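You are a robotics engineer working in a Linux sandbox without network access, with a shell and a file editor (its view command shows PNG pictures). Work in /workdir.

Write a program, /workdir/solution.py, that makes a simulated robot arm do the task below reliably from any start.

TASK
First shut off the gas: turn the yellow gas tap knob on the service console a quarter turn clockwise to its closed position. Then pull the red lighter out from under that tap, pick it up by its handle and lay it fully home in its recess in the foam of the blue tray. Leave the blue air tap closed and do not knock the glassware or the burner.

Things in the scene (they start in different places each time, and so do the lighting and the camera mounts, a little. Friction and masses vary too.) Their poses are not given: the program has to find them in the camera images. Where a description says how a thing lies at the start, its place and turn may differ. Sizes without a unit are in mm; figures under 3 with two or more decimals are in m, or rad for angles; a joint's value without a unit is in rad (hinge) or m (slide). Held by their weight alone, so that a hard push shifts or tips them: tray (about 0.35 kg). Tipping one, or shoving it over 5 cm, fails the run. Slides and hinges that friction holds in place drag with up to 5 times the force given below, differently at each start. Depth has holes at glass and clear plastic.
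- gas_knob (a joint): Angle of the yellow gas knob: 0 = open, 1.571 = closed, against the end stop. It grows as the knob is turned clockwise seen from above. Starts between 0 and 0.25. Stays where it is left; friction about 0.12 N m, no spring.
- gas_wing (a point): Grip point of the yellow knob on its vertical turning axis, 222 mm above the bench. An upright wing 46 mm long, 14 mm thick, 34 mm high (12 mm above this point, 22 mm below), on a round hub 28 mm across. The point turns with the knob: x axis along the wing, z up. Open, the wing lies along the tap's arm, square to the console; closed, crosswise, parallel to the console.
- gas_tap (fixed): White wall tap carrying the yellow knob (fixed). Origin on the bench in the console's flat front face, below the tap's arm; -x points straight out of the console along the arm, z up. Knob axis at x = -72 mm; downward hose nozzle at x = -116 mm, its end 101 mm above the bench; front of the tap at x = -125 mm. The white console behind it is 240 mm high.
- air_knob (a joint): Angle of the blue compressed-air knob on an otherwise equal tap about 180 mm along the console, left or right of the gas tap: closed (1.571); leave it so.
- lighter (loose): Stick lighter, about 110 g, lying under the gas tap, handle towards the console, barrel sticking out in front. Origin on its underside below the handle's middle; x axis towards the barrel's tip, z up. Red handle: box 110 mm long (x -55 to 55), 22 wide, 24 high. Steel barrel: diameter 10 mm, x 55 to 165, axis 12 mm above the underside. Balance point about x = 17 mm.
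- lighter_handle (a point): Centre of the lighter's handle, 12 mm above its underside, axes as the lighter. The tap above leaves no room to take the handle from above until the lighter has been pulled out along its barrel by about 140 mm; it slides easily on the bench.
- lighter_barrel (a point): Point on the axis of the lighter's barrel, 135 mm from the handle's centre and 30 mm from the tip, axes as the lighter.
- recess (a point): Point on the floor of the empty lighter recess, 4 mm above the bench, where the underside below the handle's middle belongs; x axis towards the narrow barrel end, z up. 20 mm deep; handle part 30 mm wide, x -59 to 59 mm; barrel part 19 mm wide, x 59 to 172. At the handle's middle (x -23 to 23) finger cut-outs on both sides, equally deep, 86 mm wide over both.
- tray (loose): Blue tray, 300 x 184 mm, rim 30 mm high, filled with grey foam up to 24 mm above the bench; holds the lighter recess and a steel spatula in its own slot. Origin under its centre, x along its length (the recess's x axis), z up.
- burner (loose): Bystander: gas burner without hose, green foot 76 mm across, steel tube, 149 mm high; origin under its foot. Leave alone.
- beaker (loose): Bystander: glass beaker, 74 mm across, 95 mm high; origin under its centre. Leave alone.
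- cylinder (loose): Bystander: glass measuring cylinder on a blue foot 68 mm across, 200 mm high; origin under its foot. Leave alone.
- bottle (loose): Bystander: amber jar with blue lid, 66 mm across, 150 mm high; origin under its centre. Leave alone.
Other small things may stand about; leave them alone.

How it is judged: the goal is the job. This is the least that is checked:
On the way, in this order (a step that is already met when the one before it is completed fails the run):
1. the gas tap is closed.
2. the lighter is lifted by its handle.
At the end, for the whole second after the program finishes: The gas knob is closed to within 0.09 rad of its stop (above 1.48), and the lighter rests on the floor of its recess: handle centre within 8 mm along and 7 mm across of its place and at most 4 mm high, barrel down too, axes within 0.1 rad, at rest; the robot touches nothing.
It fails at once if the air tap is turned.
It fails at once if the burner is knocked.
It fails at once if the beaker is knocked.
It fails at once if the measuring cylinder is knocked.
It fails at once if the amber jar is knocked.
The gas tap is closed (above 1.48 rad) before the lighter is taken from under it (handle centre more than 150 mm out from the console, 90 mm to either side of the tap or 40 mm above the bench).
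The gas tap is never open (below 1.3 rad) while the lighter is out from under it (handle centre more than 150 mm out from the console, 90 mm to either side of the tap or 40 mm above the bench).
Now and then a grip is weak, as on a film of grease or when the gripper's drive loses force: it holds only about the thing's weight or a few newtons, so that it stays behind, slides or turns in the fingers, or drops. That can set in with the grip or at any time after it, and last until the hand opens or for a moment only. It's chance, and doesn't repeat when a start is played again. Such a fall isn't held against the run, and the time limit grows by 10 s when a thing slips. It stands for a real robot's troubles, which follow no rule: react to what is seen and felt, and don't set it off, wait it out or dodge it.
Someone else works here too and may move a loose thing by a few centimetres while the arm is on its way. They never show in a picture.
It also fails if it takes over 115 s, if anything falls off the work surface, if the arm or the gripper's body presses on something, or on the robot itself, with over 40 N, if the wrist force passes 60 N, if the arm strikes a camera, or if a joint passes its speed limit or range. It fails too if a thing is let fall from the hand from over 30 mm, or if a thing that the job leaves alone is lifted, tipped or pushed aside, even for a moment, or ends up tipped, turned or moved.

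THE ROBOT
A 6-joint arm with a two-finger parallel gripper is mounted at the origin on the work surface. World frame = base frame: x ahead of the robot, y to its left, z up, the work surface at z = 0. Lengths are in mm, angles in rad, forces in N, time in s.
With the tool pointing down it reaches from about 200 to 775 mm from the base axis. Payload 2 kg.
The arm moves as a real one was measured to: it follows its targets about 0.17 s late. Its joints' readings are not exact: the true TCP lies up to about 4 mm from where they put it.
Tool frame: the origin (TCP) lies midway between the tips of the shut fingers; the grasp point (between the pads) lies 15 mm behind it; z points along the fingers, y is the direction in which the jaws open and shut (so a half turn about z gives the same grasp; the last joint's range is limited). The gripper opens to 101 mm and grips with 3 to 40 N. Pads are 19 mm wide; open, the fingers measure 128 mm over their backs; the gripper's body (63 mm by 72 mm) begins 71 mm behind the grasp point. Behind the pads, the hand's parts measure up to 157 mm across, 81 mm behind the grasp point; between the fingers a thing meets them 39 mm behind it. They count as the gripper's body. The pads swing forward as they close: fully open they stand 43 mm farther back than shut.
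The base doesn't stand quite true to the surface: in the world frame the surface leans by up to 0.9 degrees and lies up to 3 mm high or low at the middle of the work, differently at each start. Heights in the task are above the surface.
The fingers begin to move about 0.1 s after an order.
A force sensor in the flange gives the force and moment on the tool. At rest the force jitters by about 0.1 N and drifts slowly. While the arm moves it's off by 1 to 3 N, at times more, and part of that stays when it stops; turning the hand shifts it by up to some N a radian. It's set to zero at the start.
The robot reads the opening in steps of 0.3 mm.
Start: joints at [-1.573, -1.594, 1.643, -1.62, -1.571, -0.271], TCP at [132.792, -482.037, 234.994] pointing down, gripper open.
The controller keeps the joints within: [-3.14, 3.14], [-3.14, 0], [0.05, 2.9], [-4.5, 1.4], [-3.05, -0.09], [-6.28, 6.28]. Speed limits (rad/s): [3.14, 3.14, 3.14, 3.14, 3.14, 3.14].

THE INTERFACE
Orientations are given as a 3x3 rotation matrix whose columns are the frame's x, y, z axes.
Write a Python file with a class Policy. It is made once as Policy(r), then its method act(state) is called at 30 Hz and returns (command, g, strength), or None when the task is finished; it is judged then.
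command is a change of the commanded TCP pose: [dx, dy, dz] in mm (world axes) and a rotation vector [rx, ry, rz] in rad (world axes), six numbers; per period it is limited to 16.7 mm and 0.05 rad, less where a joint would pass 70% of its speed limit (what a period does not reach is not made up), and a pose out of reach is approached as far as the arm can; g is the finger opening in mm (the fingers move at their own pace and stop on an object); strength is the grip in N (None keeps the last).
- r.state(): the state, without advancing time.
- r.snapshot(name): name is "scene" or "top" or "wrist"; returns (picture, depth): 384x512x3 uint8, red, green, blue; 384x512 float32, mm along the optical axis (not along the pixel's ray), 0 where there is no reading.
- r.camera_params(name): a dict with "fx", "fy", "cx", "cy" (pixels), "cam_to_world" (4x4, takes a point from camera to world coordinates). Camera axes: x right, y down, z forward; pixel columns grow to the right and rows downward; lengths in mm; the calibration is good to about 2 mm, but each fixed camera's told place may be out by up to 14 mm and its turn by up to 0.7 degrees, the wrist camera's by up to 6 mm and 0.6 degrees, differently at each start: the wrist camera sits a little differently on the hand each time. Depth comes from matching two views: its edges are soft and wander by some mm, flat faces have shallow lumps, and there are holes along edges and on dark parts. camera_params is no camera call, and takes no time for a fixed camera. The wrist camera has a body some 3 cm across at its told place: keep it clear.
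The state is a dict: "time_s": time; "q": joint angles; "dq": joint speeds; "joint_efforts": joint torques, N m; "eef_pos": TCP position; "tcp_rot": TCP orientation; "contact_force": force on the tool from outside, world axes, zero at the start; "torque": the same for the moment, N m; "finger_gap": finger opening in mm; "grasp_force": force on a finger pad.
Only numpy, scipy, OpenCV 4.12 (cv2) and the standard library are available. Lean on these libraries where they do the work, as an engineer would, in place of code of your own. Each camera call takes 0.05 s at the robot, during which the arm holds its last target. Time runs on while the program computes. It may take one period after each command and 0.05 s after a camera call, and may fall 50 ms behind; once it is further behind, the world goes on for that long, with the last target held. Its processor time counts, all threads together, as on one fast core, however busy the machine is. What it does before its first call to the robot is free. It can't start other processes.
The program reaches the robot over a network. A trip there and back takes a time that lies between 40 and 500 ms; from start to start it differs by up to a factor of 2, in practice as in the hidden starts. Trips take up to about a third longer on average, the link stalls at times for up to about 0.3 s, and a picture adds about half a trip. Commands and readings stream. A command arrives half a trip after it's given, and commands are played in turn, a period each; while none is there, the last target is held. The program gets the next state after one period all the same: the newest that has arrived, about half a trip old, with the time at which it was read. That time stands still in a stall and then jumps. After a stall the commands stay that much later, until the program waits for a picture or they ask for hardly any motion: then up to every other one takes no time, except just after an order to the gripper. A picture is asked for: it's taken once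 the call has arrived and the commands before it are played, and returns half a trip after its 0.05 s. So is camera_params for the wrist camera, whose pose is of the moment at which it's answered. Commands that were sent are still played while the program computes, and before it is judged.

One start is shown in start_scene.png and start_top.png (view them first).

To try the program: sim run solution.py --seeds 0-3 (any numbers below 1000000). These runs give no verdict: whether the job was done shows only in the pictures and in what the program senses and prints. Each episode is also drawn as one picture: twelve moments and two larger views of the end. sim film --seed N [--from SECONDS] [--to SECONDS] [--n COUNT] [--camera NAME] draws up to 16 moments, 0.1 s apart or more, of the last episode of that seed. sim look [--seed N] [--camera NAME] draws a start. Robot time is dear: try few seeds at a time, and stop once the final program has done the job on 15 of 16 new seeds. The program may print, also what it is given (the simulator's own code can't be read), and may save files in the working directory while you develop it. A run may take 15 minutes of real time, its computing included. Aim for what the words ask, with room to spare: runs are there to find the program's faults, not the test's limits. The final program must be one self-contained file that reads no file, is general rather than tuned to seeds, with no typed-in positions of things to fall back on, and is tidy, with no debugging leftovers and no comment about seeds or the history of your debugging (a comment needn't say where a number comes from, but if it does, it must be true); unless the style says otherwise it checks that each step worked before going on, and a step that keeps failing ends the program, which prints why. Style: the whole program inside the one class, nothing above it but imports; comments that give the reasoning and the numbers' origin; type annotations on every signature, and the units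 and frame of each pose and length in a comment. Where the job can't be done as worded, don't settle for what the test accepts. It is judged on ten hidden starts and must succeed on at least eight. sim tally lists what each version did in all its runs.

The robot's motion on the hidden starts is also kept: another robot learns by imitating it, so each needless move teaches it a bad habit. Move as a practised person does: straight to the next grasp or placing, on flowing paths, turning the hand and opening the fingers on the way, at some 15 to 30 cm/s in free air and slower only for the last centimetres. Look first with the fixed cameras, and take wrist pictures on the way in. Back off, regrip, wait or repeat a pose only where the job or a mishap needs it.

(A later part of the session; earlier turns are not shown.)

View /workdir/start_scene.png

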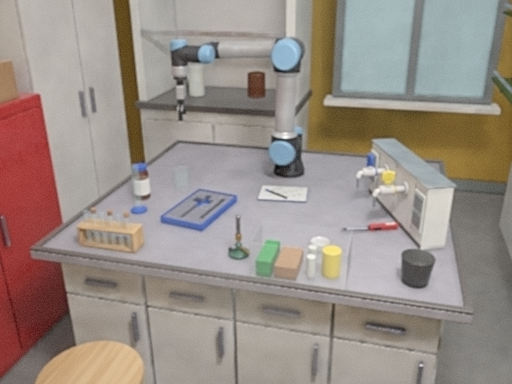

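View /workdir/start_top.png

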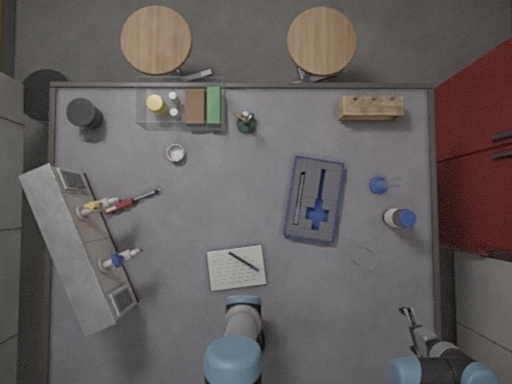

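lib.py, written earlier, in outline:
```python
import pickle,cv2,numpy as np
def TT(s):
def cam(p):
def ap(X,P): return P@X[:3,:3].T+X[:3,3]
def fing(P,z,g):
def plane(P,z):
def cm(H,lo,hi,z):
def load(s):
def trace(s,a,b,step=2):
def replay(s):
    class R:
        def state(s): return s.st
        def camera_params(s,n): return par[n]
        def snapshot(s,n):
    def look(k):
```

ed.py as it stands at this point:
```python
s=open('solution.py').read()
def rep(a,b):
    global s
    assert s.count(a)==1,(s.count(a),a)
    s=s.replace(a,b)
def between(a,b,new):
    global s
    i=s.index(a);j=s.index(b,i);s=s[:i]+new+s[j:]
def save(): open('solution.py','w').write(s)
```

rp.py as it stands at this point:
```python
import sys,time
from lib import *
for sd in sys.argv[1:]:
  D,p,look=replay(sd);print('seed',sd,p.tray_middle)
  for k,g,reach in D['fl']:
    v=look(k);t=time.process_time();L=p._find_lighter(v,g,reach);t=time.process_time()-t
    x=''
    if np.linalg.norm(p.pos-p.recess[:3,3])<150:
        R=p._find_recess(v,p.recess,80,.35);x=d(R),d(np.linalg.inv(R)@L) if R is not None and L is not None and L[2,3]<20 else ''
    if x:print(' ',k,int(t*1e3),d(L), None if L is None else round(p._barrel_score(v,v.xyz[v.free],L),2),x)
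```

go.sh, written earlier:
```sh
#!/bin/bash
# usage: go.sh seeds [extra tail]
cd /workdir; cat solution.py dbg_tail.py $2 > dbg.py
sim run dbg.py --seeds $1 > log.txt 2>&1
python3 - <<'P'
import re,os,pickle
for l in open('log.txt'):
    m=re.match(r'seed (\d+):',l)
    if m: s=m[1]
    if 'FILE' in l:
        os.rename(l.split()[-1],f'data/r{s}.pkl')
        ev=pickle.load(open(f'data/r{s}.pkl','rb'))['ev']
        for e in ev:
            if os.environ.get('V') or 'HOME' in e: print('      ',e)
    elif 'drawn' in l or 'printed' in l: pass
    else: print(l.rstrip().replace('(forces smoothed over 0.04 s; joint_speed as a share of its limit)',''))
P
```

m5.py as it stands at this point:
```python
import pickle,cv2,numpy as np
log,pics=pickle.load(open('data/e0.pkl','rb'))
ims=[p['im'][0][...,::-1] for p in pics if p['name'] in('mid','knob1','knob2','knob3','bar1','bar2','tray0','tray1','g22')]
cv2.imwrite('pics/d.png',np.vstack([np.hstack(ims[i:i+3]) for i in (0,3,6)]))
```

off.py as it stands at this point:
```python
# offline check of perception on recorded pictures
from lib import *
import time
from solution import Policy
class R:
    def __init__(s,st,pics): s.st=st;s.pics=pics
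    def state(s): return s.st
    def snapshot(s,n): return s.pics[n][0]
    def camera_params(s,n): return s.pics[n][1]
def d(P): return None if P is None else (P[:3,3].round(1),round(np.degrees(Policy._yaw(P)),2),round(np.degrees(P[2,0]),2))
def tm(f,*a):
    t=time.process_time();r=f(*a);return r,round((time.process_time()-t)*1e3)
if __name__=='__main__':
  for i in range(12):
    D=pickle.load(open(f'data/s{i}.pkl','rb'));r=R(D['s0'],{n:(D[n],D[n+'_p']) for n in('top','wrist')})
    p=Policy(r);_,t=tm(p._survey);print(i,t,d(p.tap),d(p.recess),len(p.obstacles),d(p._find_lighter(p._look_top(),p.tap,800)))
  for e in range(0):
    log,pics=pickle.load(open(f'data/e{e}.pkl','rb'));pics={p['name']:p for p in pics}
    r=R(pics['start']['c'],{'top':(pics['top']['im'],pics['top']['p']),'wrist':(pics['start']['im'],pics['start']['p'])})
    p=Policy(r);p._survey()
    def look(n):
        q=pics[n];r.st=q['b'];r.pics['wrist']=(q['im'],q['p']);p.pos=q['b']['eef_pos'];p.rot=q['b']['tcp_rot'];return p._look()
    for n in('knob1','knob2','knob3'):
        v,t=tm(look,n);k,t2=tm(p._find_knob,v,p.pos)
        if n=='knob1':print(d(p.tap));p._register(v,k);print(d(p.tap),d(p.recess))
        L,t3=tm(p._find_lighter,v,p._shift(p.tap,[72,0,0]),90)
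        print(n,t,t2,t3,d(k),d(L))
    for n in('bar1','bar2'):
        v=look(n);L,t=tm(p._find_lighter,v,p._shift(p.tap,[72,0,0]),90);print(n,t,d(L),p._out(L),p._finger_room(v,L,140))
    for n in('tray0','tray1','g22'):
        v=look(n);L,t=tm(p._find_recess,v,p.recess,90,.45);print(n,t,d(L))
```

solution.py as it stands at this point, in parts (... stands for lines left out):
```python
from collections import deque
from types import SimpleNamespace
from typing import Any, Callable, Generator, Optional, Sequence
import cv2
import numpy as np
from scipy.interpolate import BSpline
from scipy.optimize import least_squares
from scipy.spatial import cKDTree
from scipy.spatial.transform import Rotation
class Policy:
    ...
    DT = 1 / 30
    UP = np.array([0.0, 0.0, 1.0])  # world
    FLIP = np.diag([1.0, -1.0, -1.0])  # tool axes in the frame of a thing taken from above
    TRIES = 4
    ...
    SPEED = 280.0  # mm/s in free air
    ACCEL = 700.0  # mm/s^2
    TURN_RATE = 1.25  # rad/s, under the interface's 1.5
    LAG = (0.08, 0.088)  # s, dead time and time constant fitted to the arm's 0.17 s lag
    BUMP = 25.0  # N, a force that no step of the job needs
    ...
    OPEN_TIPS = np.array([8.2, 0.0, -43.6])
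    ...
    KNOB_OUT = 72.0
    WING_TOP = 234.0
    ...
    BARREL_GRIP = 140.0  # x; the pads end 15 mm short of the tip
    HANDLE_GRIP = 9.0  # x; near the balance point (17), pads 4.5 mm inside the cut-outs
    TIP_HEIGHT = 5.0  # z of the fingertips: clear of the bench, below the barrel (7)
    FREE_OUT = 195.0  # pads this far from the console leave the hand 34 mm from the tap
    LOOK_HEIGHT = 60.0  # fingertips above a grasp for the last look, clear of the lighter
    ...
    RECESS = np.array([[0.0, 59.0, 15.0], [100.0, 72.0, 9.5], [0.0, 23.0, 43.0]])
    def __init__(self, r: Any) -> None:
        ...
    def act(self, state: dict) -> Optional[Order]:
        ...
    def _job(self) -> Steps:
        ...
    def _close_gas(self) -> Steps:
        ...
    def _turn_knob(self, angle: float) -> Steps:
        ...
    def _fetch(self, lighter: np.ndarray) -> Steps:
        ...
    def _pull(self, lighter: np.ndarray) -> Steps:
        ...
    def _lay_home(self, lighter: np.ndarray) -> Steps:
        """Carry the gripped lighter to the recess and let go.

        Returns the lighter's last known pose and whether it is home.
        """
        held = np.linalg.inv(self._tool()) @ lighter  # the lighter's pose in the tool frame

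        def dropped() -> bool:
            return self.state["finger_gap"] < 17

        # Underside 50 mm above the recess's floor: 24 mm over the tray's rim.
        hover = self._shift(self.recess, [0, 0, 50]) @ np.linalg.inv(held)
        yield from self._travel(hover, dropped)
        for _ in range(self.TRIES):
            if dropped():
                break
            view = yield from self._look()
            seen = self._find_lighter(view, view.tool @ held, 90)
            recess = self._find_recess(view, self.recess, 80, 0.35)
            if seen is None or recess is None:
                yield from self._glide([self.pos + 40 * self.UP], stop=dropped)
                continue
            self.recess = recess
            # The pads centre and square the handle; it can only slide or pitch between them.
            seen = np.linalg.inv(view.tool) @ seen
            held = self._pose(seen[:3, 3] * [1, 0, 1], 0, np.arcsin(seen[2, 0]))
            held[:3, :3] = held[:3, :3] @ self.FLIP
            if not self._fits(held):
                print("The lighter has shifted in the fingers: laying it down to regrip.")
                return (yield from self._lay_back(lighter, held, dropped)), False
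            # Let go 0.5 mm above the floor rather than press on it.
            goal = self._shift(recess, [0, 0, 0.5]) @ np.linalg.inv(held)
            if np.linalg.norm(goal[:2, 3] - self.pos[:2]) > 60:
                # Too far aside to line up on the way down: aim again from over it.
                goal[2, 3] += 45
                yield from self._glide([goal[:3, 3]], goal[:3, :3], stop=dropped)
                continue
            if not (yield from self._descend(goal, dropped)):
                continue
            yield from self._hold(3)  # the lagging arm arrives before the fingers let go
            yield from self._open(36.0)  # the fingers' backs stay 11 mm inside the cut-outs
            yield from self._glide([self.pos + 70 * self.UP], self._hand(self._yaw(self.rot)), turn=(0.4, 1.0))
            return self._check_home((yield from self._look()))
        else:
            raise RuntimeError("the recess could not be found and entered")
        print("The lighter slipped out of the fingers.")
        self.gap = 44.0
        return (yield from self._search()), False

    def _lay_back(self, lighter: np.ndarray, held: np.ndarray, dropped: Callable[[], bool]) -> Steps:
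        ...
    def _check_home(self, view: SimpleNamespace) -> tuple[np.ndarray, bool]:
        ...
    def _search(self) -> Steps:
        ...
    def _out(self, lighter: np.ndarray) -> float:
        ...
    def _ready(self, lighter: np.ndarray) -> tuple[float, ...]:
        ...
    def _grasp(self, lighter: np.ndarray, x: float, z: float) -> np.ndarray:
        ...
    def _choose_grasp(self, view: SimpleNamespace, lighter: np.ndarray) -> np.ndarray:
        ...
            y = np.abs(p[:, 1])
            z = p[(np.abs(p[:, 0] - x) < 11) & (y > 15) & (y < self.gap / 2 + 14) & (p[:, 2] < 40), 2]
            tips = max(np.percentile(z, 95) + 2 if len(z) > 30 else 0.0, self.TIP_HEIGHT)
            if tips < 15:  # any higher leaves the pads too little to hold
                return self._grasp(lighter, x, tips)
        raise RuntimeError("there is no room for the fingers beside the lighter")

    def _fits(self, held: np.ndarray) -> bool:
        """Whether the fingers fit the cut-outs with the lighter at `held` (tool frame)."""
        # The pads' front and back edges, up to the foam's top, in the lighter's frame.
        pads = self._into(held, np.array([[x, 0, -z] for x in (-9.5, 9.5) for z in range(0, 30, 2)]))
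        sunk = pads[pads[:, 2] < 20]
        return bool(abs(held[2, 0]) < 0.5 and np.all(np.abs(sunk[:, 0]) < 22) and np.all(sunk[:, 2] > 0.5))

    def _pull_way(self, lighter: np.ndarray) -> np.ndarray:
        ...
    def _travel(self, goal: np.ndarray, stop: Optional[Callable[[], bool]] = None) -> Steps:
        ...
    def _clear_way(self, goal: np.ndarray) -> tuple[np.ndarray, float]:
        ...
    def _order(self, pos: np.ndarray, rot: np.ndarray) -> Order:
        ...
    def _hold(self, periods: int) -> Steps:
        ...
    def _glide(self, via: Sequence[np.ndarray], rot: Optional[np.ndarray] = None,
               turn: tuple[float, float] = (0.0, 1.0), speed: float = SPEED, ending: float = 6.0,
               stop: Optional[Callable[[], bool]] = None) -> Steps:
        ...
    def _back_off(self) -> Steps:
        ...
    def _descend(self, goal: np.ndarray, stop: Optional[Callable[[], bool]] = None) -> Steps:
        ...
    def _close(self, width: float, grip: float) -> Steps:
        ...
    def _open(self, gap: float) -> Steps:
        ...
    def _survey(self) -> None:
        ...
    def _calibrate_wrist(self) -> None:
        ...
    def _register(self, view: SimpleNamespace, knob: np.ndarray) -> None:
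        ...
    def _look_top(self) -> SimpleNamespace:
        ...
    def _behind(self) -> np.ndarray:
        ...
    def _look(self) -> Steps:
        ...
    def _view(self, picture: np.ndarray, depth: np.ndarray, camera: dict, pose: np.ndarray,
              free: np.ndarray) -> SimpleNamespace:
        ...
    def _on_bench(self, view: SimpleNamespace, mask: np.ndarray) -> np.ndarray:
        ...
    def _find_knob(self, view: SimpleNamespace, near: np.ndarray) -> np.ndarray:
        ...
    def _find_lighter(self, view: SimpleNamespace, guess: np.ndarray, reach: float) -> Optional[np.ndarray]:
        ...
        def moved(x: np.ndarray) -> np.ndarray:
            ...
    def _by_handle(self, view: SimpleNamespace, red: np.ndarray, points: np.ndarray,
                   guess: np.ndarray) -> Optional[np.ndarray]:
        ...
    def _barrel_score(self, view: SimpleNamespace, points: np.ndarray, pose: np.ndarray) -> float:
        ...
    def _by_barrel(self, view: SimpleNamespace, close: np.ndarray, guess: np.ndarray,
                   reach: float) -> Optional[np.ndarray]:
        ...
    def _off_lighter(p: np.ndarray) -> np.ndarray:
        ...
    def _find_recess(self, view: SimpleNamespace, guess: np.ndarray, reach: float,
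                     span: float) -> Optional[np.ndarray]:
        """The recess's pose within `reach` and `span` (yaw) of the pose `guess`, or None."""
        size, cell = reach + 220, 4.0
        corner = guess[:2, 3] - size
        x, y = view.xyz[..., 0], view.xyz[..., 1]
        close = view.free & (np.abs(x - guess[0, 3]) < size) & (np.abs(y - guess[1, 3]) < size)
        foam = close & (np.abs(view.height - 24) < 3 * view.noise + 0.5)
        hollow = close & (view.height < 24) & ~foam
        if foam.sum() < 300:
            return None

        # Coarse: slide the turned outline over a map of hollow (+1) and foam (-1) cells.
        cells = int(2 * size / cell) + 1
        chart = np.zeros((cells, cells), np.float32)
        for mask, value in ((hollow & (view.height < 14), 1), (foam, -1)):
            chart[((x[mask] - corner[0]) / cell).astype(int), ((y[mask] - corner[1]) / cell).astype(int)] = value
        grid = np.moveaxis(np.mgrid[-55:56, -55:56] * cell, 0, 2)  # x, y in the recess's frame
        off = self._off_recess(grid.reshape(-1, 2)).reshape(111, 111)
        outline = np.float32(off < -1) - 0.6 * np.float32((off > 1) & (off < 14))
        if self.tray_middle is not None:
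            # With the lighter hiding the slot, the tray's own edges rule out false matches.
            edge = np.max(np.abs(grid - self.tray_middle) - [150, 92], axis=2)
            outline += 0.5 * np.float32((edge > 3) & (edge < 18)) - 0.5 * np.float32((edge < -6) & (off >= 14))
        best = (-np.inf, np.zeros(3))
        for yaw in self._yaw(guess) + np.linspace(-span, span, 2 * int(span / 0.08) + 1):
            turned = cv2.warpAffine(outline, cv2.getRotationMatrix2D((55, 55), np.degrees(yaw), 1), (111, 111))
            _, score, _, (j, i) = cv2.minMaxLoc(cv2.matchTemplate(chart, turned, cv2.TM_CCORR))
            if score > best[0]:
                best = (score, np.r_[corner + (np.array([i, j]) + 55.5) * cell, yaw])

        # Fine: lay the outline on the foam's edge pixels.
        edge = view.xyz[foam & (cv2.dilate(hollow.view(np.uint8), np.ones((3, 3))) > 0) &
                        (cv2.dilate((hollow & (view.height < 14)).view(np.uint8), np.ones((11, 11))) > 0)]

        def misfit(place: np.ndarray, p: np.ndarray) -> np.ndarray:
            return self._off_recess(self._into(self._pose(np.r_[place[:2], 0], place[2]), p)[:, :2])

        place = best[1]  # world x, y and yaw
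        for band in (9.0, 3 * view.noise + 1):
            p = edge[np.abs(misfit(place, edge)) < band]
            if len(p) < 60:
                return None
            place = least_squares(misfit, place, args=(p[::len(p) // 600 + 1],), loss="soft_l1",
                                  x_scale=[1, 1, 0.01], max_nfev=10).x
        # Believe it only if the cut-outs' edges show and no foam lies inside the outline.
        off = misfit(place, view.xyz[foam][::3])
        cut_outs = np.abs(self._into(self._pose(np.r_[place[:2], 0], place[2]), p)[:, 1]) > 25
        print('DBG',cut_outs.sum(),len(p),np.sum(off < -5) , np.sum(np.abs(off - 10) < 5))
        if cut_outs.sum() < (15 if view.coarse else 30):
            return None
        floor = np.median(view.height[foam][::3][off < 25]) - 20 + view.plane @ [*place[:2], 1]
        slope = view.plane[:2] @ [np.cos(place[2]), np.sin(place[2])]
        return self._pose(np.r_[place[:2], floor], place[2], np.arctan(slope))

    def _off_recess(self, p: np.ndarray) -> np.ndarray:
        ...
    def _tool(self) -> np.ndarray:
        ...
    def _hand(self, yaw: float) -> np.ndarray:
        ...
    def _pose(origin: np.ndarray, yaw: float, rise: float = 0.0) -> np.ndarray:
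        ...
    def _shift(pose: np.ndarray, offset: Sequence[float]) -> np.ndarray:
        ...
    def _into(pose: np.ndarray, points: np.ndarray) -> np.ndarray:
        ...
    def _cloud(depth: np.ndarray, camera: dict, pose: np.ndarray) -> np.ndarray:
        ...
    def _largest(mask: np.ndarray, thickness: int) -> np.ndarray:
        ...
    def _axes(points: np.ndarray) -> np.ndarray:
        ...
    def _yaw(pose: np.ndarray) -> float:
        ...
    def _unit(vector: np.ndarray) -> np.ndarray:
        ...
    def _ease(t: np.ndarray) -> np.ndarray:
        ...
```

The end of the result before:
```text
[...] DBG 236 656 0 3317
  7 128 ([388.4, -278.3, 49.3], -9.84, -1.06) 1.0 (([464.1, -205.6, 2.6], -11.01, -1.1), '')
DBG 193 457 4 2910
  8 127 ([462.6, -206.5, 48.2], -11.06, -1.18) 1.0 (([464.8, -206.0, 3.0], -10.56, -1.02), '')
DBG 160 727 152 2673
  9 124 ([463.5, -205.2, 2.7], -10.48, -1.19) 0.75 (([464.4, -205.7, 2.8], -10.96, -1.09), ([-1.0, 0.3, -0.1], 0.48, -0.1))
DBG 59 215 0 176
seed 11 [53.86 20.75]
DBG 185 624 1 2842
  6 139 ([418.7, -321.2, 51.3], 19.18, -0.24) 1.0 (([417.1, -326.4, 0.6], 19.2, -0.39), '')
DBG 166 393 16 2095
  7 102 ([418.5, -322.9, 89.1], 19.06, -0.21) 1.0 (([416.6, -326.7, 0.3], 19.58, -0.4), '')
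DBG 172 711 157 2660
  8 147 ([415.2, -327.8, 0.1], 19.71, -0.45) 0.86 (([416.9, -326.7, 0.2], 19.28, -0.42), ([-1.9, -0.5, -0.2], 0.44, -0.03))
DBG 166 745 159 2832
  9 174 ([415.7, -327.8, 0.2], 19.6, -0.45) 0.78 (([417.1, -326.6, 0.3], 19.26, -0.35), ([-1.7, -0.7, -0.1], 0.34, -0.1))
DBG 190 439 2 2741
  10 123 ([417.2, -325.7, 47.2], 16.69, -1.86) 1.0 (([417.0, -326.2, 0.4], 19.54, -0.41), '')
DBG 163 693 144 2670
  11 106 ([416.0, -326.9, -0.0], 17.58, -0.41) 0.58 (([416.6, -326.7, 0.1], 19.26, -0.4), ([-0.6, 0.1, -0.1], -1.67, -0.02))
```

```bash
cd /workdir; export OMP_NUM_THREADS=1; cat > t.py <<'E'
from lib import *
import solution
D,p,look=replay(3);v=look(6)
om=cv2.matchTemplate;L=[]
def mt(c,t,m):
    r=om(c,t,m);L.append((r.max(),c,t,r));return r
cv2.matchTemplate=mt
print(d(p.recess),d(p._find_recess(v,p.recess,80,.35)))
for l in L: print(l[0],np.unravel_index(l[3].argmax(),l[3].shape))
_,c,t,r=max(L,key=lambda l:l[0]);i,j=np.unravel_index(r.argmax(),r.shape)
T=c*0;T[i:i+111,j:j+111]=t
im=np.dstack([c,c,T])*100+128
cv2.imwrite('pics/d.png',np.hstack([cv2.resize(im.astype(np.uint8),(768,768),interpolation=0),cv2.resize(cm(v.height,-5,35,v.free),None,fx=2,fy=2,interpolation=0)[:,200:900]]))
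E
python3 t.py
```

View /workdir/pics/d.png

```text
DBG 59 212 0 166
DBG 39 246 2 1879
([516.2, -254.0, 2.3], -19.83, 0.69) ([490.6, -229.9, -1.5], -20.12, 0.21)
678.4845 (np.int64(11), np.int64(35))
807.9743 (np.int64(10), np.int64(33))
940.3961 (np.int64(10), np.int64(31))
1011.45526 (np.int64(11), np.int64(28))
1001.24756 (np.int64(13), np.int64(25))
881.1928 (np.int64(14), np.int64(23))
709.40137 (np.int64(14), np.int64(22))
559.6002 (np.int64(4), np.int64(19))
485.0419 (np.int64(4), np.int64(17))
```

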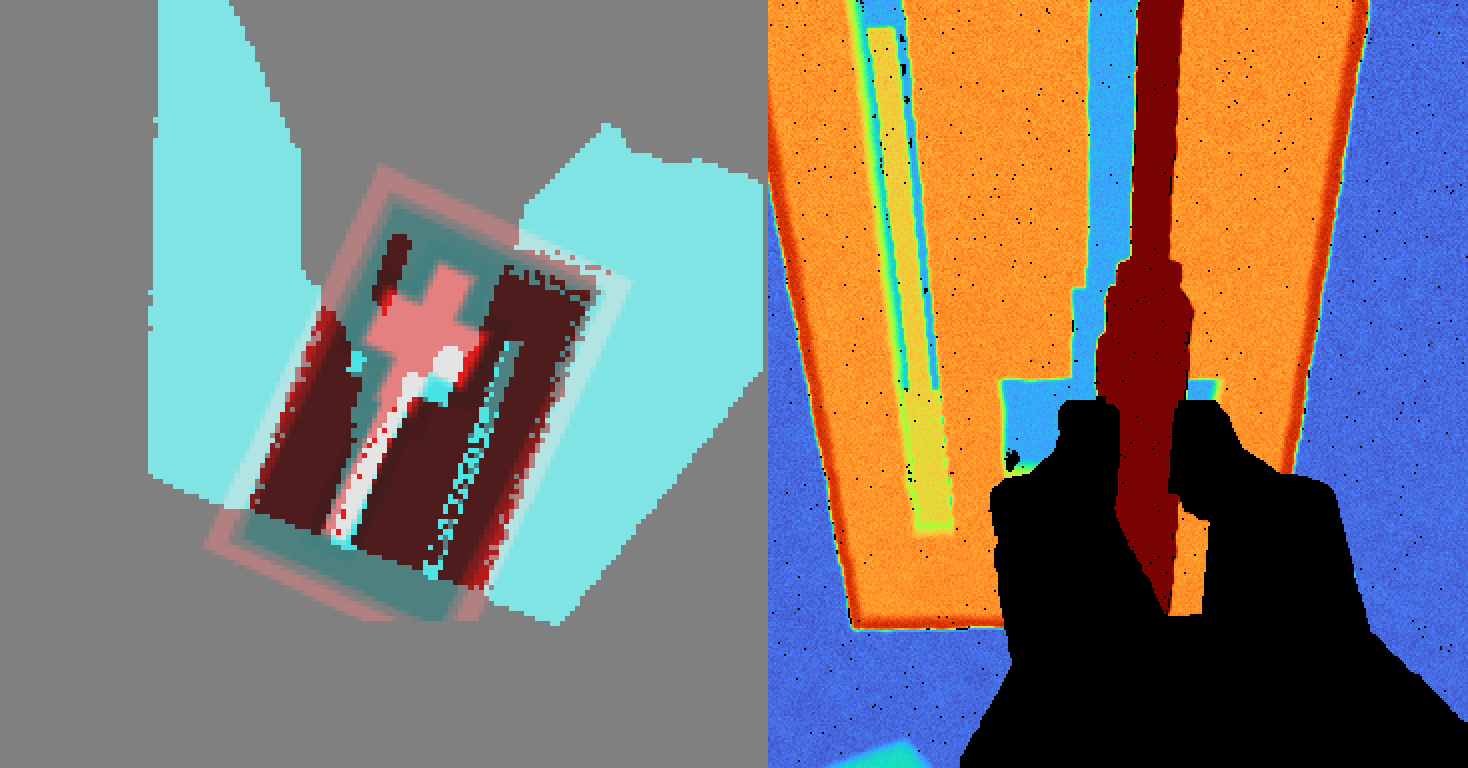

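```bash
cd /workdir; cat > p5.py <<'E'
from ed import *
between("        outline = np.float32(off < -1)","        best = (-np.inf, np.zeros(3))",'''        if self.tray_middle is None:
            outline = np.float32(off < -1) - 0.6 * np.float32((off > 1) & (off < 14))
        else:
            # The foam's whole footprint still matches when the lighter hides the slot.
            outline = -np.float32((off > 0) & np.all(np.abs(grid - self.tray_middle) < [148, 90], axis=2))
''')
rep("for band in (9.0, 3 * view.noise + 1):","for band in (10.0, 6.0, 3 * view.noise + 0.5):")
between("        # Believe it only","        slope = ",'''        # Believe it only if the cut-outs, which fix its place along the slot, fit well.
        x, y = np.abs(self._into(self._pose(np.r_[place[:2], 0], place[2]), edge)[:, :2].T)
        fits = np.abs(misfit(place, edge)) < band
        cut_outs = (x < 45) & (y > 19) & (y < 48)
        print('DBG',np.sum(fits & cut_outs & (y < 39)),fits[cut_outs].mean())
        if np.sum(fits & cut_outs & (y < 39)) < 15 or fits[cut_outs].mean() < 0.8:
            return None
        around = misfit(place, view.xyz[foam][::5]) < 25
        floor = np.median(view.height[foam][::5][around]) - 20 + view.plane @ [*place[:2], 1]
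''')
rep('''        # Underside 50 mm above the recess's floor: 24 mm over the tray's rim.
        hover = self._shift(self.recess, [0, 0, 50])''','''        # Arrive 24 mm over the tray's rim, and a little back so as not to hide the cut-outs.
        hover = self._shift(self.recess, [-15, 0, 50])''')
rep("yield from self._glide([self.pos + 40 * self.UP], stop=dropped)","yield from self._glide([self._shift(self._tool(), [-25, 0, -30])[:3, 3]], stop=dropped)")
save()
E
python3 p5.py; export OMP_NUM_THREADS=1 OPENBLAS_NUM_THREADS=1;  python3 rp.py 0 1 2 3 4 5 6 7 8 9 10 11 | paste -s | sed 's/seed/\nseed/g; s/\tDBG/\n   DBG/g'; sed -i 's/for e in range(0)/for e in range(3)/' off.py; python3 off.py | grep -E "tray|g22"
```

```text
DBG 30 1.0	
seed 0 [55.13 20.84]
   DBG 70 0.9952380952380953	  6 133 ([370.4, -233.5, 57.5], -20.18, -0.59) 1.0 (([376.3, -238.7, 2.9], -18.67, -0.69), '')
   DBG 70 1.0	  7 144 ([375.0, -238.1, 2.3], -18.16, -0.84) 0.64 (([376.0, -239.1, 2.3], -18.72, -0.76), ([-1.3, 0.6, -0.1], 0.57, -0.08))
   DBG 42 1.0	
seed 1 [55.28 20.55]
   DBG 62 1.0	  6 143 ([466.7, -225.5, 51.7], 9.4, -0.87) 1.0 (([466.4, -231.7, 3.6], 10.11, -1.35), '')
   DBG 69 1.0	  7 151 ([464.8, -232.0, 2.3], 10.55, -1.42) 0.75 (([465.7, -231.8, 2.5], 10.15, -1.38), ([-0.9, 0.0, -0.2], 0.4, -0.04))
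   DBG 29 1.0	
seed 2 [55.19 19.5 ]
   DBG 91 0.9961089494163424	  6 147 ([594.0, -158.5, 53.6], -6.12, 0.07) 1.0 (([614.3, -173.5, 1.2], -6.67, -0.24), '')
   DBG 73 1.0	  7 186 ([613.1, -174.5, 0.3], -6.32, -0.37) 0.83 (([614.1, -173.5, 0.5], -6.5, -0.3), ([-0.9, -1.1, -0.2], 0.18, -0.08))
   DBG 33 1.0	
seed 3 [57.18 19.52]
   DBG 43 1.0	  6 116 ([514.0, -245.8, 53.7], -20.32, 0.61) 1.0 (([503.8, -235.1, -1.4], -19.98, 0.22), '')
   DBG 72 1.0	  7 112 ([502.1, -235.7, -2.4], -19.26, 0.11) 0.81 (([503.0, -235.5, -2.2], -19.95, 0.17), ([-0.8, -0.5, -0.1], 0.69, -0.05))
   DBG 36 1.0	
seed 4 [54.8  17.73]
   DBG 59 1.0	  6 111 ([489.2, -249.5, 54.4], 7.3, -0.77) 1.0 (([493.3, -254.2, 6.3], 8.59, -1.17), '')
   DBG 81 1.0	  7 154 ([491.5, -254.2, 5.9], 8.74, -1.18) 0.81 (([492.7, -254.1, 6.1], 8.51, -1.21), ([-1.2, 0.1, -0.2], 0.23, 0.03))
   DBG 32 0.9846153846153847	
seed 5 [53.14 19.06]
   DBG 34 1.0	
seed 6 [55.59 18.18]
   DBG 63 0.9943502824858758	  6 165 ([598.7, -278.4, 60.6], 4.62, -0.71) 1.0 (([586.6, -282.6, 5.4], 5.3, -1.22), '')
   DBG 77 1.0	  7 159 ([585.0, -282.4, 5.0], 5.28, -1.39) 0.83 (([585.8, -281.4, 5.2], 5.18, -1.27), ([-0.9, -0.9, -0.2], 0.09, -0.12))
   DBG 37 0.9701492537313433	
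seed 7 [55.34 18.95]
   DBG 61 1.0	  6 149 ([470.7, -172.1, 53.7], -11.34, 0.67) 1.0 (([463.4, -176.5, 1.2], -11.1, -0.45), '')
   DBG 149 1.0	  7 107 ([404.8, -254.7, 46.6], -8.85, -0.31) 1.0 (([462.3, -175.9, 0.1], -11.16, -0.51), '')
   DBG 67 0.9902912621359223	  8 127 ([460.9, -177.0, 45.6], -11.15, -0.52) 1.0 (([463.5, -176.3, 1.1], -10.83, -0.46), '')
   DBG 76 1.0	  9 119 ([462.3, -176.9, 0.8], -10.47, -0.61) 0.83 (([462.8, -176.3, 0.9], -11.08, -0.51), ([-0.3, -0.7, -0.1], 0.61, -0.1))
   DBG 29 1.0	
seed 8 [54.78 19.51]
   DBG 70 0.9951456310679612	  6 130 ([457.2, -234.5, 55.1], 15.58, -0.5) 1.0 (([461.4, -226.7, 2.8], 16.43, -0.92), '')
   DBG 72 1.0	  7 151 ([460.0, -227.6, 2.6], 16.51, -1.01) 0.94 (([461.2, -226.7, 2.7], 16.12, -0.94), ([-1.4, -0.5, -0.1], 0.4, -0.07))
   DBG 29 0.9066666666666666	
seed 9 [56.45 20.46]
   DBG 46 1.0	  6 159 ([516.8, -281.5, 53.9], -9.16, -0.49) 1.0 (([497.5, -294.7, 3.4], -8.91, -0.57), '')
   DBG 76 1.0	  7 131 ([496.4, -295.0, 2.7], -8.66, -0.73) 0.86 (([497.4, -294.1, 2.7], -8.87, -0.64), ([-0.8, -0.9, -0.0], 0.21, -0.09))
   DBG 39 1.0	
seed 10 [54.41 19.67]
   DBG 68 1.0	  6 132 ([464.2, -199.6, 48.9], -12.07, -1.11) 1.0 (([464.6, -206.2, 3.1], -10.85, -1.01), '')
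   DBG 145 1.0	  7 104 ([388.4, -278.3, 49.3], -9.84, -1.06) 1.0 (([464.1, -205.6, 2.6], -11.01, -1.1), '')
   DBG 74 0.9906103286384976	  8 133 ([462.6, -206.5, 48.2], -11.06, -1.18) 1.0 (([464.8, -206.0, 3.0], -10.56, -1.02), '')
   DBG 68 1.0	  9 138 ([463.5, -205.2, 2.7], -10.48, -1.19) 0.75 (([464.5, -205.8, 2.8], -10.9, -1.09), ([-1.1, 0.4, -0.1], 0.41, -0.1))
   DBG 37 1.0	
seed 11 [53.86 20.75]
   DBG 63 1.0	  6 115 ([418.7, -321.2, 51.3], 19.18, -0.24) 1.0 (([417.2, -326.6, 0.6], 19.3, -0.4), '')
   DBG 56 0.9459459459459459	  7 138 ([418.5, -322.9, 89.1], 19.06, -0.21) 1.0 (([416.6, -326.7, 0.3], 19.58, -0.4), '')
   DBG 72 1.0	  8 141 ([415.2, -327.8, 0.1], 19.71, -0.45) 0.86 (([416.9, -326.7, 0.2], 19.29, -0.42), ([-2.0, -0.5, -0.1], 0.42, -0.03))
   DBG 82 1.0	  9 153 ([415.7, -327.8, 0.2], 19.6, -0.45) 0.78 (([417.1, -326.5, 0.3], 19.21, -0.35), ([-1.7, -0.8, -0.1], 0.38, -0.1))
   DBG 75 0.995049504950495	  10 151 ([417.2, -325.7, 47.2], 16.69, -1.86) 1.0 (([417.0, -326.2, 0.3], 19.54, -0.41), '')
   DBG 69 1.0	  11 144 ([416.0, -326.9, -0.0], 17.58, -0.41) 0.58 (([416.7, -326.7, 0.1], 19.27, -0.4), ([-0.7, -0.0, -0.1], -1.69, -0.02))
Traceback (most recent call last):
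  File "/workdir/off.py", line 24, in <module>
    v,t=tm(look,n);k,t2=tm(p._find_knob,v,p.pos)
                        ~~^^^^^^^^^^^^^^^^^^^^^^
  File "/workdir/off.py", line 12, in tm
    t=time.process_time();r=f(*a);return r,round((time.process_time()-t)*1e3)
                            ~^^^^
  File "/workdir/solution.py", line 615, in _find_knob
    close = view.free & (np.abs(view.xyz[..., 0] - near[0]) < 55) & (np.abs(view.xyz[..., 1] - near[1]) < 55)
            ^^^^^^^^^
AttributeError: 'generator' object has no attribute 'free'
```

```bash
cd /workdir; cat > p6.py <<'E'
from ed import *
rep("        print('DBG',np.sum(fits & cut_outs & (y < 39)),fits[cut_outs].mean())\n","")
rep("if np.sum(fits & cut_outs & (y < 39)) < 15 or fits[cut_outs].mean() < 0.8:","if not view.coarse and (np.sum(fits & cut_outs & (y < 39)) < 15 or fits[cut_outs].mean() < 0.8):")
between("            # The pads centre and square","            if not self._fits",'''            held = self._squared(np.linalg.inv(view.tool) @ seen)
''')
rep('''    def _fits(''','''    def _squared(self, held: np.ndarray) -> np.ndarray:
        """The seen pose `held` (tool frame), less such skew as is only an error of sight.

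        The pads centre and square the handle better than the camera can tell.
        """
        y, yaw = held[1, 3], self._yaw(held)
        pose = self._pose([held[0, 3], y - np.clip(y, -0.7, 0.7), held[2, 3]],
                          yaw - np.clip(yaw, -0.01, 0.01), np.arcsin(held[2, 0]))
        pose[:3, :3] = pose[:3, :3] @ self.FLIP
        return pose

    def _fits(''')
save()
E
python3 p6.py
cat > inj1.py <<'E'

_Dbg=Policy
class Policy(_Dbg):
    # weak knob grip once, barrel let go mid-pull once, first placing left askew on the foam
    n1=n2=n3=0
    def _turn_knob(s,a):
        s.n1+=1
        if s.n1==1: s.grip=3.0
        yield from super()._turn_knob(a)
    def _pull(s,l):
        s.n2+=1
        for i,c in enumerate(g:=_Keep(super()._pull(l))):
            yield (c[0],16.0,c[2]) if s.n2==1 and i>24 else c
        return g.v
    def _descend(s,goal,stop=None):
        if stop is not None:
            s.n3+=1
            if s.n3==1:
                goal=s._shift(goal,[20,-25,-32])@s._pose(np.zeros(3),0.9)
        return (yield from super()._descend(goal,stop))
class _Keep:
    def __init__(s,g): s.g=g
    def __iter__(s): s.v=yield from s.g
E
cat > inj2.py <<'E'

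_Dbg=Policy
class Policy(_Dbg):
    # handle gripped pitched (as after a droop)
    n=0
    def _choose_grasp(s,v,l):
        g=super()._choose_grasp(v,l)
        if s._out(l)>=s.FREE_OUT:
            s.n+=1
            if s.n==1: g=s._shift(g,[0,0,-3])@s._pose(np.zeros(3),0,0.3*(1 if s.tap[0,3]>400 else -1))
        return g
    def _descend(s,goal,stop=None):
        if stop is None and s.n==1: yield from s._glide([s.pos+[0,0,1]],goal[:3,:3])
        return (yield from super()._descend(goal,stop))
    def _lay_home(s,l):
        return (yield from super()._lay_home(l))
E
V=1 ./go.sh 5-6 inj1.py;  V=1 ./go.sh 0-1 inj2.py
```

```text
seed 5: ran (37.97 s, 0.17 s of it while the program computed)
  peaks : {'wrist_N': 10.03, 'joint_speed': 0.54}
       0.00 recess ([541.4, -179.2, -7.9], 1.1, -0.1)
       5.32 knob ([518.5, 408.8, 237.4], 98.0, 0.0) tap ([506.7, 476.7, -3.3], -77.3, -0.0)
       6.03 close
       6.58 closed True 13.2
       8.05 knob ([518.4, 407.3, 238.2], 89.5, 0.0) tap ([504.1, 479.4, 3.4], -78.5, -0.0)
       8.82 close
       9.55 closed True 12.9
       11.99 knob ([518.1, 407.2, 238.2], -167.2, -0.0) tap ([504.1, 479.4, 3.4], -78.5, -0.0)
       11.99 lighter ([510.0, 410.1, 3.4], -79.0, -0.3) tool ([7.4, 4.0, 208.2], -91.7, 0.3)
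       15.03 lighter ([508.0, 411.4, 1.1], -78.8, 0.2) tool ([-142.1, 1.7, 64.3], -0.3, -0.5)
       15.78 close
       16.32 closed True 9.0
       16.32 pull [141.   0.   0.]
       17.56 way [0. 0.] 68
       19.18 lighter ([514.4, 380.9, 1.3], -78.9, -0.1) tool ([-120.3, -0.4, 61.4], 0.2, 0.3)
       20.09 close
       20.66 closed True 9.0
       20.66 pull [109.   0.   0.]
       21.79 way [0. 0.] 68
       23.42 lighter ([534.7, 275.5, 1.3], -79.0, -0.4) tool ([-12.9, 0.3, 61.4], 0.1, 0.3)
       24.18 close
       24.71 closed True 21.4
       24.71 way [0. 0.] 68
       27.45 lighter ([523.1, -174.3, 49.6], 0.1, -0.2) tool ([-9.7, -1.1, 5.4], 1.0, 0.1)
       27.45 recess ([537.0, -182.6, -0.5], 2.0, -0.4)
       30.47 lighter ([556.7, -149.2, 19.5], -49.0, -0.7) tool ([-11.6, 2.0, 86.0], -0.1, 0.7)
       30.47 recess ([536.5, -181.9, -0.4], 2.0, -0.4)
       30.47 HOME False ([21.2, 32.0, 20.1], -51.0, -0.4)
       31.37 lighter ([556.9, -149.2, 19.7], -48.9, -0.6) tool ([-9.0, -0.0, 61.5], -0.1, -0.1)
       32.13 close
       32.67 closed True 21.4
       32.67 way [0. 0.] 68
       34.27 lighter ([522.6, -180.9, 51.5], 1.0, -0.6) tool ([-8.7, -1.1, 5.4], 0.8, 0.2)
       34.27 recess ([537.1, -182.3, -0.5], 2.2, -0.4)
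       36.54 lighter ([536.2, -183.6, -0.8], 2.6, -0.5) tool ([-9.6, 0.8, 74.4], -0.1, 0.5)
       36.54 recess ([536.5, -182.3, -0.7], 2.0, -0.4)
       36.54 HOME True ([-0.3, -1.3, -0.1], 0.6, -0.0)
    The gas knob is not at its stop: gripping it again.
    The lighter is not seated: taking it up again.
    Done at 36.5 s: gas closed, lighter home.
seed 6: ran (39.86 s, 0.11 s of it while the program computed)
  peaks : {'wrist_N': 9.27, 'joint_speed': 0.53}
       0.00 recess ([590.6, -282.7, 8.3], 5.3, -0.5)
       5.53 knob ([541.7, 401.9, 238.5], 89.7, 0.0) tap ([527.9, 470.8, 2.1], -85.4, -0.0)
       6.26 close
       6.86 closed True 12.9
       8.43 knob ([541.5, 401.7, 238.5], 83.5, 0.0) tap ([536.6, 473.7, 4.5], -86.0, -0.0)
       9.30 close
       10.07 closed True 12.9
       12.60 knob ([541.1, 401.9, 238.5], -175.3, -0.0) tap ([536.6, 473.7, 4.5], -86.0, -0.0)
       12.60 lighter ([533.7, 402.7, 3.0], -92.1, 0.6) tool ([7.0, 1.1, 208.8], -86.2, -0.6)
       15.63 lighter ([530.6, 405.5, 1.7], -91.9, 0.6) tool ([-143.2, 3.2, 63.3], -0.2, 0.0)
       16.41 close
       17.01 closed True 9.0
       17.01 pull [141.   0.   0.]
       18.24 way [0. 0.] 70
       19.94 lighter ([529.7, 386.3, 1.5], -91.6, 0.4) tool ([-132.9, 0.2, 61.8], -0.2, 0.2)
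       20.74 close
       21.51 closed True 9.0
       21.51 pull [122.   0.   0.]
       22.71 way [0. 0.] 70
       24.50 lighter ([527.3, 266.6, 2.0], -91.7, 0.0) tool ([-12.1, -1.0, 61.0], 0.0, 0.3)
       25.26 close
       25.86 closed True 21.4
       25.86 way [0. 0.] 70
       29.04 lighter ([585.3, -278.6, 61.8], 5.1, -0.6) tool ([-8.2, -0.4, 4.4], 0.2, 0.1)
       29.04 recess ([586.4, -281.3, 5.4], 5.4, -1.2)
       32.12 lighter ([605.0, -248.4, 24.7], -45.7, -1.0) tool ([-9.2, 2.0, 85.4], -0.5, 1.0)
       32.12 recess ([586.5, -280.6, 5.0], 5.2, -1.0)
       32.12 HOME False ([21.0, 30.4, 20.0], -50.9, -0.4)
       33.07 lighter ([605.4, -248.4, 25.1], -45.9, -0.8) tool ([-8.7, -0.2, 62.0], 0.2, -0.0)
       33.84 close
       34.44 closed True 21.4
       34.44 way [0. 0.] 70
       36.12 lighter ([573.2, -280.2, 56.7], 4.3, -1.2) tool ([-8.6, -1.1, 5.3], 0.7, 0.2)
       36.12 recess ([586.6, -281.3, 5.3], 5.3, -1.2)
       38.46 lighter ([585.1, -281.4, 4.9], 5.6, -1.4) tool ([-10.2, -0.4, 74.3], -0.1, 1.4)
       38.46 recess ([586.3, -281.3, 5.0], 5.2, -1.2)
       38.46 HOME True ([-1.1, 0.1, -0.1], 0.4, -0.1)
    The gas knob is not at its stop: gripping it again.
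    The lighter is not seated: taking it up again.
    Done at 38.5 s: gas closed, lighter home.
2 run
seed 0: ran (33.38 s, 0.06 s of it while the program computed)
  peaks : {'wrist_N': 12.3, 'joint_speed': 0.63}
       0.00 recess ([381.7, -237.3, 9.7], -19.7, -0.5)
       5.42 knob ([404.0, 417.0, 239.5], 66.8, 0.0) tap ([427.5, 490.4, 11.8], -101.6, -0.0)
       6.18 close
       6.76 closed True 13.2
       9.22 knob ([403.1, 417.0, 239.4], 169.7, 0.0) tap ([417.5, 487.7, 5.5], -100.9, -0.0)
       9.22 lighter ([398.7, 411.1, 4.6], -96.3, 0.6) tool ([2.8, -7.0, 208.7], -96.9, -0.6)
       12.39 lighter ([396.1, 416.6, 1.3], -95.9, 0.3) tool ([-145.7, 3.2, 65.2], -0.3, 0.2)
       13.19 close
       13.76 closed True 9.0
       13.76 pull [135.   0.   0.]
       15.03 way [0. 0.] 71
       16.75 lighter ([383.4, 283.5, 3.8], -95.7, -0.2) tool ([-11.7, -1.2, 59.9], -0.3, 0.5)
       18.02 close
       18.57 closed True 21.1
       18.57 way [0. 0.] 71
       21.46 lighter ([356.2, -231.6, 53.0], -20.4, -0.6) tool ([-8.0, -1.0, 12.5], 0.8, -16.8)
       21.46 recess ([375.8, -239.2, 4.3], -18.7, -0.6)
       21.46 way [0. 0.] 71
       25.24 lighter ([380.9, 281.0, 3.0], -93.4, -0.1) tool ([-5.7, 2.2, 58.7], -2.2, -1.2)
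       26.01 close
       26.57 closed True 21.4
       26.57 way [0. 0.] 71
       29.65 lighter ([361.6, -233.7, 54.3], -19.1, -0.8) tool ([-9.6, -0.3, 5.4], 0.4, 0.1)
       29.65 recess ([376.2, -240.3, 1.8], -18.7, -0.7)
       32.00 lighter ([375.0, -239.4, 4.3], -19.0, -0.7) tool ([-11.0, -0.5, 71.6], 0.3, 0.7)
       32.00 recess ([375.9, -238.8, 4.5], -18.8, -0.7)
       32.00 HOME True ([-0.6, -0.9, -0.2], -0.2, -0.0)
    The lighter has shifted in the fingers: laying it down to regrip.
    Done at 32.0 s: gas closed, lighter home.
seed 1: ran (25.18 s, 0.07 s of it while the program computed)
  peaks : {'wrist_N': 13.18, 'joint_speed': 0.67}
       0.00 recess ([462.3, -214.9, -9.7], 9.6, -0.7)
       5.34 knob ([369.1, 312.2, 234.7], 110.2, 0.0) tap ([330.5, 391.6, -6.4], -63.2, -0.0)
       6.08 close
       6.67 closed True 13.2
       9.30 knob ([368.9, 311.5, 234.8], -152.6, -0.0) tap ([336.2, 376.3, 0.7], -62.8, -0.0)
       9.30 lighter ([372.6, 313.9, -0.7], -68.4, 0.3) tool ([-4.3, 0.2, 209.0], -86.7, -0.3)
       12.39 lighter ([369.1, 316.2, -1.7], -68.5, 0.3) tool ([-144.0, 2.4, 63.0], 0.1, -0.0)
       13.16 close
       13.79 closed True 9.0
       13.79 pull [140.   0.   0.]
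       15.09 way [0. 0.] 66
       16.82 lighter ([420.0, 187.8, -1.0], -68.5, -0.1) tool ([-13.0, -0.3, 61.6], -0.0, 0.4)
       18.08 close
       18.68 closed True 21.4
       18.68 way [0. 0.] 66
       21.41 lighter ([454.4, -230.6, 48.7], 9.5, -0.8) tool ([-10.2, -0.4, 5.1], 0.1, 17.0)
       21.41 recess ([467.2, -231.3, 1.7], 10.3, -1.3)
       23.77 lighter ([465.2, -231.7, 3.1], 10.6, -1.4) tool ([-11.0, 0.1, 75.0], -0.3, 1.8)
       23.77 recess ([465.7, -231.8, 3.2], 10.0, -1.4)
       23.77 HOME True ([-0.5, 0.1, -0.1], 0.6, -0.0)
    Done at 23.8 s: gas closed, lighter home.
2 run
```

```bash
cd /workdir; cat > t.py <<'E'
from lib import *
for sd in (0,1,5,6,7,8,9,10,11):
    D=load(sd);print(sd,'trip',round(D['pic'][1]['st']['time_s']-D['pic'][0]['st']['time_s'],2))
    T=[l[0]['time_s'] for l in D['log']]
    for q in D['pic'][2:]:
        S=np.array(q['sent']);age=(np.arange(20)+.5)/30;b=np.minimum(np.exp((.08-age)/.088),1)@S[:,:3]
        n=np.argmax(np.abs(S).sum(1)>1e-9);t=q['st']['time_s'];l=D['log'][np.searchsorted(T,t)-1]
        r=q['pos']-q['st']['eef_pos']
        print('  ',round(t,2),'holds',n,'model %.2f'%np.linalg.norm(b),'b %.2f'%np.linalg.norm(r),'ratio %.2f'%(np.linalg.norm(r)/(np.linalg.norm(b)+1e-3)),'a %.1f'%np.linalg.norm(l[0]['eef_pos']-l[1]),'dt %.2f'%(t-l[0]['time_s']))
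E
python3 t.py
```

```text
0 trip 0.31
   5.42 holds 5 model 1.77 b 0.32 ratio 0.18 a 10.7 dt 0.33
   9.22 holds 9 model 0.00 b 0.02 ratio 6.70 a 1.4 dt 0.32
   12.39 holds 4 model 2.03 b 0.55 ratio 0.27 a 16.9 dt 0.35
   16.75 holds 3 model 2.43 b 0.22 ratio 0.09 a 12.9 dt 0.40
   21.46 holds 4 model 2.01 b 0.48 ratio 0.24 a 9.5 dt 0.31
   25.24 holds 3 model 2.35 b 0.57 ratio 0.24 a 10.7 dt 0.31
   29.65 holds 8 model 0.42 b 0.46 ratio 1.09 a 16.4 dt 0.38
   32.0 holds 4 model 1.79 b 0.70 ratio 0.39 a 19.0 dt 0.36
1 trip 0.38
   5.34 holds 5 model 1.72 b 0.23 ratio 0.14 a 13.9 dt 0.40
   9.3 holds 9 model 0.00 b 0.01 ratio 3.17 a 1.3 dt 0.39
   12.39 holds 4 model 2.02 b 0.30 ratio 0.15 a 15.9 dt 0.39
   16.82 holds 3 model 2.41 b 0.37 ratio 0.16 a 16.9 dt 0.39
   21.41 holds 4 model 1.90 b 0.32 ratio 0.17 a 15.0 dt 0.39
   23.77 holds 4 model 1.72 b 0.33 ratio 0.19 a 14.1 dt 0.38
5 trip 0.3
   5.32 holds 5 model 1.76 b 0.85 ratio 0.48 a 14.9 dt 0.29
   8.05 holds 12 model 0.00 b 0.01 ratio 4.65 a 0.1 dt 0.29
   11.99 holds 9 model 0.00 b 0.01 ratio 7.76 a 1.6 dt 0.30
   15.03 holds 4 model 2.05 b 0.38 ratio 0.18 a 10.4 dt 0.30
   19.18 holds 3 model 2.42 b 0.53 ratio 0.22 a 10.1 dt 0.29
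   23.42 holds 3 model 2.42 b 0.53 ratio 0.22 a 11.2 dt 0.29
   27.45 holds 4 model 1.90 b 0.39 ratio 0.20 a 8.6 dt 0.30
   30.47 holds 4 model 1.79 b 0.36 ratio 0.20 a 8.0 dt 0.30
   31.37 holds 4 model 1.73 b 0.33 ratio 0.19 a 8.9 dt 0.30
   34.27 holds 3 model 2.26 b 0.31 ratio 0.14 a 9.0 dt 0.31
   36.54 holds 4 model 1.79 b 0.34 ratio 0.19 a 8.7 dt 0.30
6 trip 0.37
   5.53 holds 5 model 1.77 b 0.26 ratio 0.15 a 14.3 dt 0.38
   8.43 holds 12 model 0.00 b 0.02 ratio 7.95 a 0.1 dt 0.38
   12.6 holds 9 model 0.00 b 0.02 ratio 9.00 a 1.3 dt 0.37
   15.63 holds 4 model 2.05 b 0.32 ratio 0.16 a 14.6 dt 0.37
   19.94 holds 3 model 2.40 b 0.54 ratio 0.22 a 17.4 dt 0.37
   24.5 holds 5 model 1.12 b 0.36 ratio 0.32 a 17.4 dt 0.39
   29.04 holds 4 model 2.11 b 0.39 ratio 0.19 a 14.5 dt 0.38
   32.12 holds 4 model 1.79 b 0.28 ratio 0.16 a 11.6 dt 0.37
   33.07 holds 3 model 2.48 b 0.36 ratio 0.14 a 14.4 dt 0.37
   36.12 holds 3 model 1.97 b 0.19 ratio 0.10 a 10.6 dt 0.38
   38.46 holds 4 model 1.79 b 0.26 ratio 0.14 a 13.1 dt 0.38
7 trip 0.32
   5.08 holds 4 model 2.50 b 0.56 ratio 0.23 a 13.2 dt 0.31
   9.07 holds 9 model 0.00 b 0.01 ratio 3.46 a 1.3 dt 0.33
   12.47 holds 8 model 0.43 b 0.36 ratio 0.85 a 20.5 dt 0.42
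   16.77 holds 3 model 2.44 b 0.59 ratio 0.24 a 16.7 dt 0.34
   20.52 holds 4 model 1.83 b 0.36 ratio 0.20 a 11.2 dt 0.33
   21.86 holds 4 model 1.89 b 0.38 ratio 0.20 a 9.8 dt 0.32
   23.19 holds 4 model 1.79 b 0.33 ratio 0.19 a 10.7 dt 0.33
   25.39 holds 4 model 1.79 b 0.32 ratio 0.18 a 10.5 dt 0.33
8 trip 0.36
   5.73 holds 10 model 0.24 b 0.29 ratio 1.19 a 19.3 dt 0.42
   9.72 holds 9 model 0.01 b 0.00 ratio 0.50 a 1.3 dt 0.39
   12.82 holds 4 model 2.04 b 0.31 ratio 0.15 a 14.4 dt 0.37
   17.13 holds 4 model 1.73 b 0.54 ratio 0.31 a 19.3 dt 0.37
   21.54 holds 4 model 2.04 b 0.37 ratio 0.18 a 13.2 dt 0.37
   23.9 holds 4 model 1.79 b 0.25 ratio 0.14 a 12.4 dt 0.38
9 trip 0.24
   4.74 holds 4 model 2.50 b 0.85 ratio 0.34 a 11.9 dt 0.27
   8.43 holds 9 model 0.00 b 0.03 ratio 9.10 a 1.5 dt 0.26
   11.42 holds 4 model 2.04 b 0.48 ratio 0.24 a 8.7 dt 0.26
   15.57 holds 4 model 1.71 b 0.44 ratio 0.25 a 7.5 dt 0.26
   19.43 holds 4 model 2.03 b 0.50 ratio 0.25 a 8.4 dt 0.26
   21.73 holds 4 model 1.79 b 0.39 ratio 0.22 a 6.2 dt 0.25
10 trip 0.34
   5.15 holds 5 model 1.71 b 0.30 ratio 0.18 a 11.7 dt 0.35
   9.17 holds 9 model 0.00 b 0.01 ratio 5.63 a 1.3 dt 0.35
   12.22 holds 4 model 2.03 b 0.39 ratio 0.19 a 14.5 dt 0.36
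   16.55 holds 3 model 2.41 b 0.39 ratio 0.16 a 14.1 dt 0.36
   20.6 holds 4 model 1.86 b 0.34 ratio 0.18 a 12.5 dt 0.36
   21.98 holds 4 model 1.83 b 0.31 ratio 0.17 a 10.9 dt 0.36
   23.37 holds 4 model 1.79 b 0.36 ratio 0.20 a 11.3 dt 0.35
   25.58 holds 4 model 1.79 b 0.28 ratio 0.16 a 11.7 dt 0.36
11 trip 0.31
   4.88 holds 4 model 2.45 b 0.46 ratio 0.19 a 12.2 dt 0.32
   8.82 holds 9 model 0.00 b 0.04 ratio 28.91 a 1.5 dt 0.31
   11.93 holds 4 model 2.04 b 0.35 ratio 0.17 a 10.8 dt 0.32
   16.18 holds 3 model 2.40 b 0.50 ratio 0.21 a 11.8 dt 0.31
   20.78 holds 4 model 2.04 b 0.50 ratio 0.25 a 10.3 dt 0.31
   21.79 holds 4 model 1.73 b 0.47 ratio 0.27 a 8.2 dt 0.31
   24.27 holds 4 model 1.79 b 0.38 ratio 0.21 a 8.6 dt 0.31
   25.05 holds 3 model 2.16 b 0.38 ratio 0.18 a 9.9 dt 0.32
   27.38 holds 3 model 2.47 b 0.65 ratio 0.26 a 10.5 dt 0.30
   29.61 holds 4 model 1.79 b 0.32 ratio 0.18 a 9.2 dt 0.32
```

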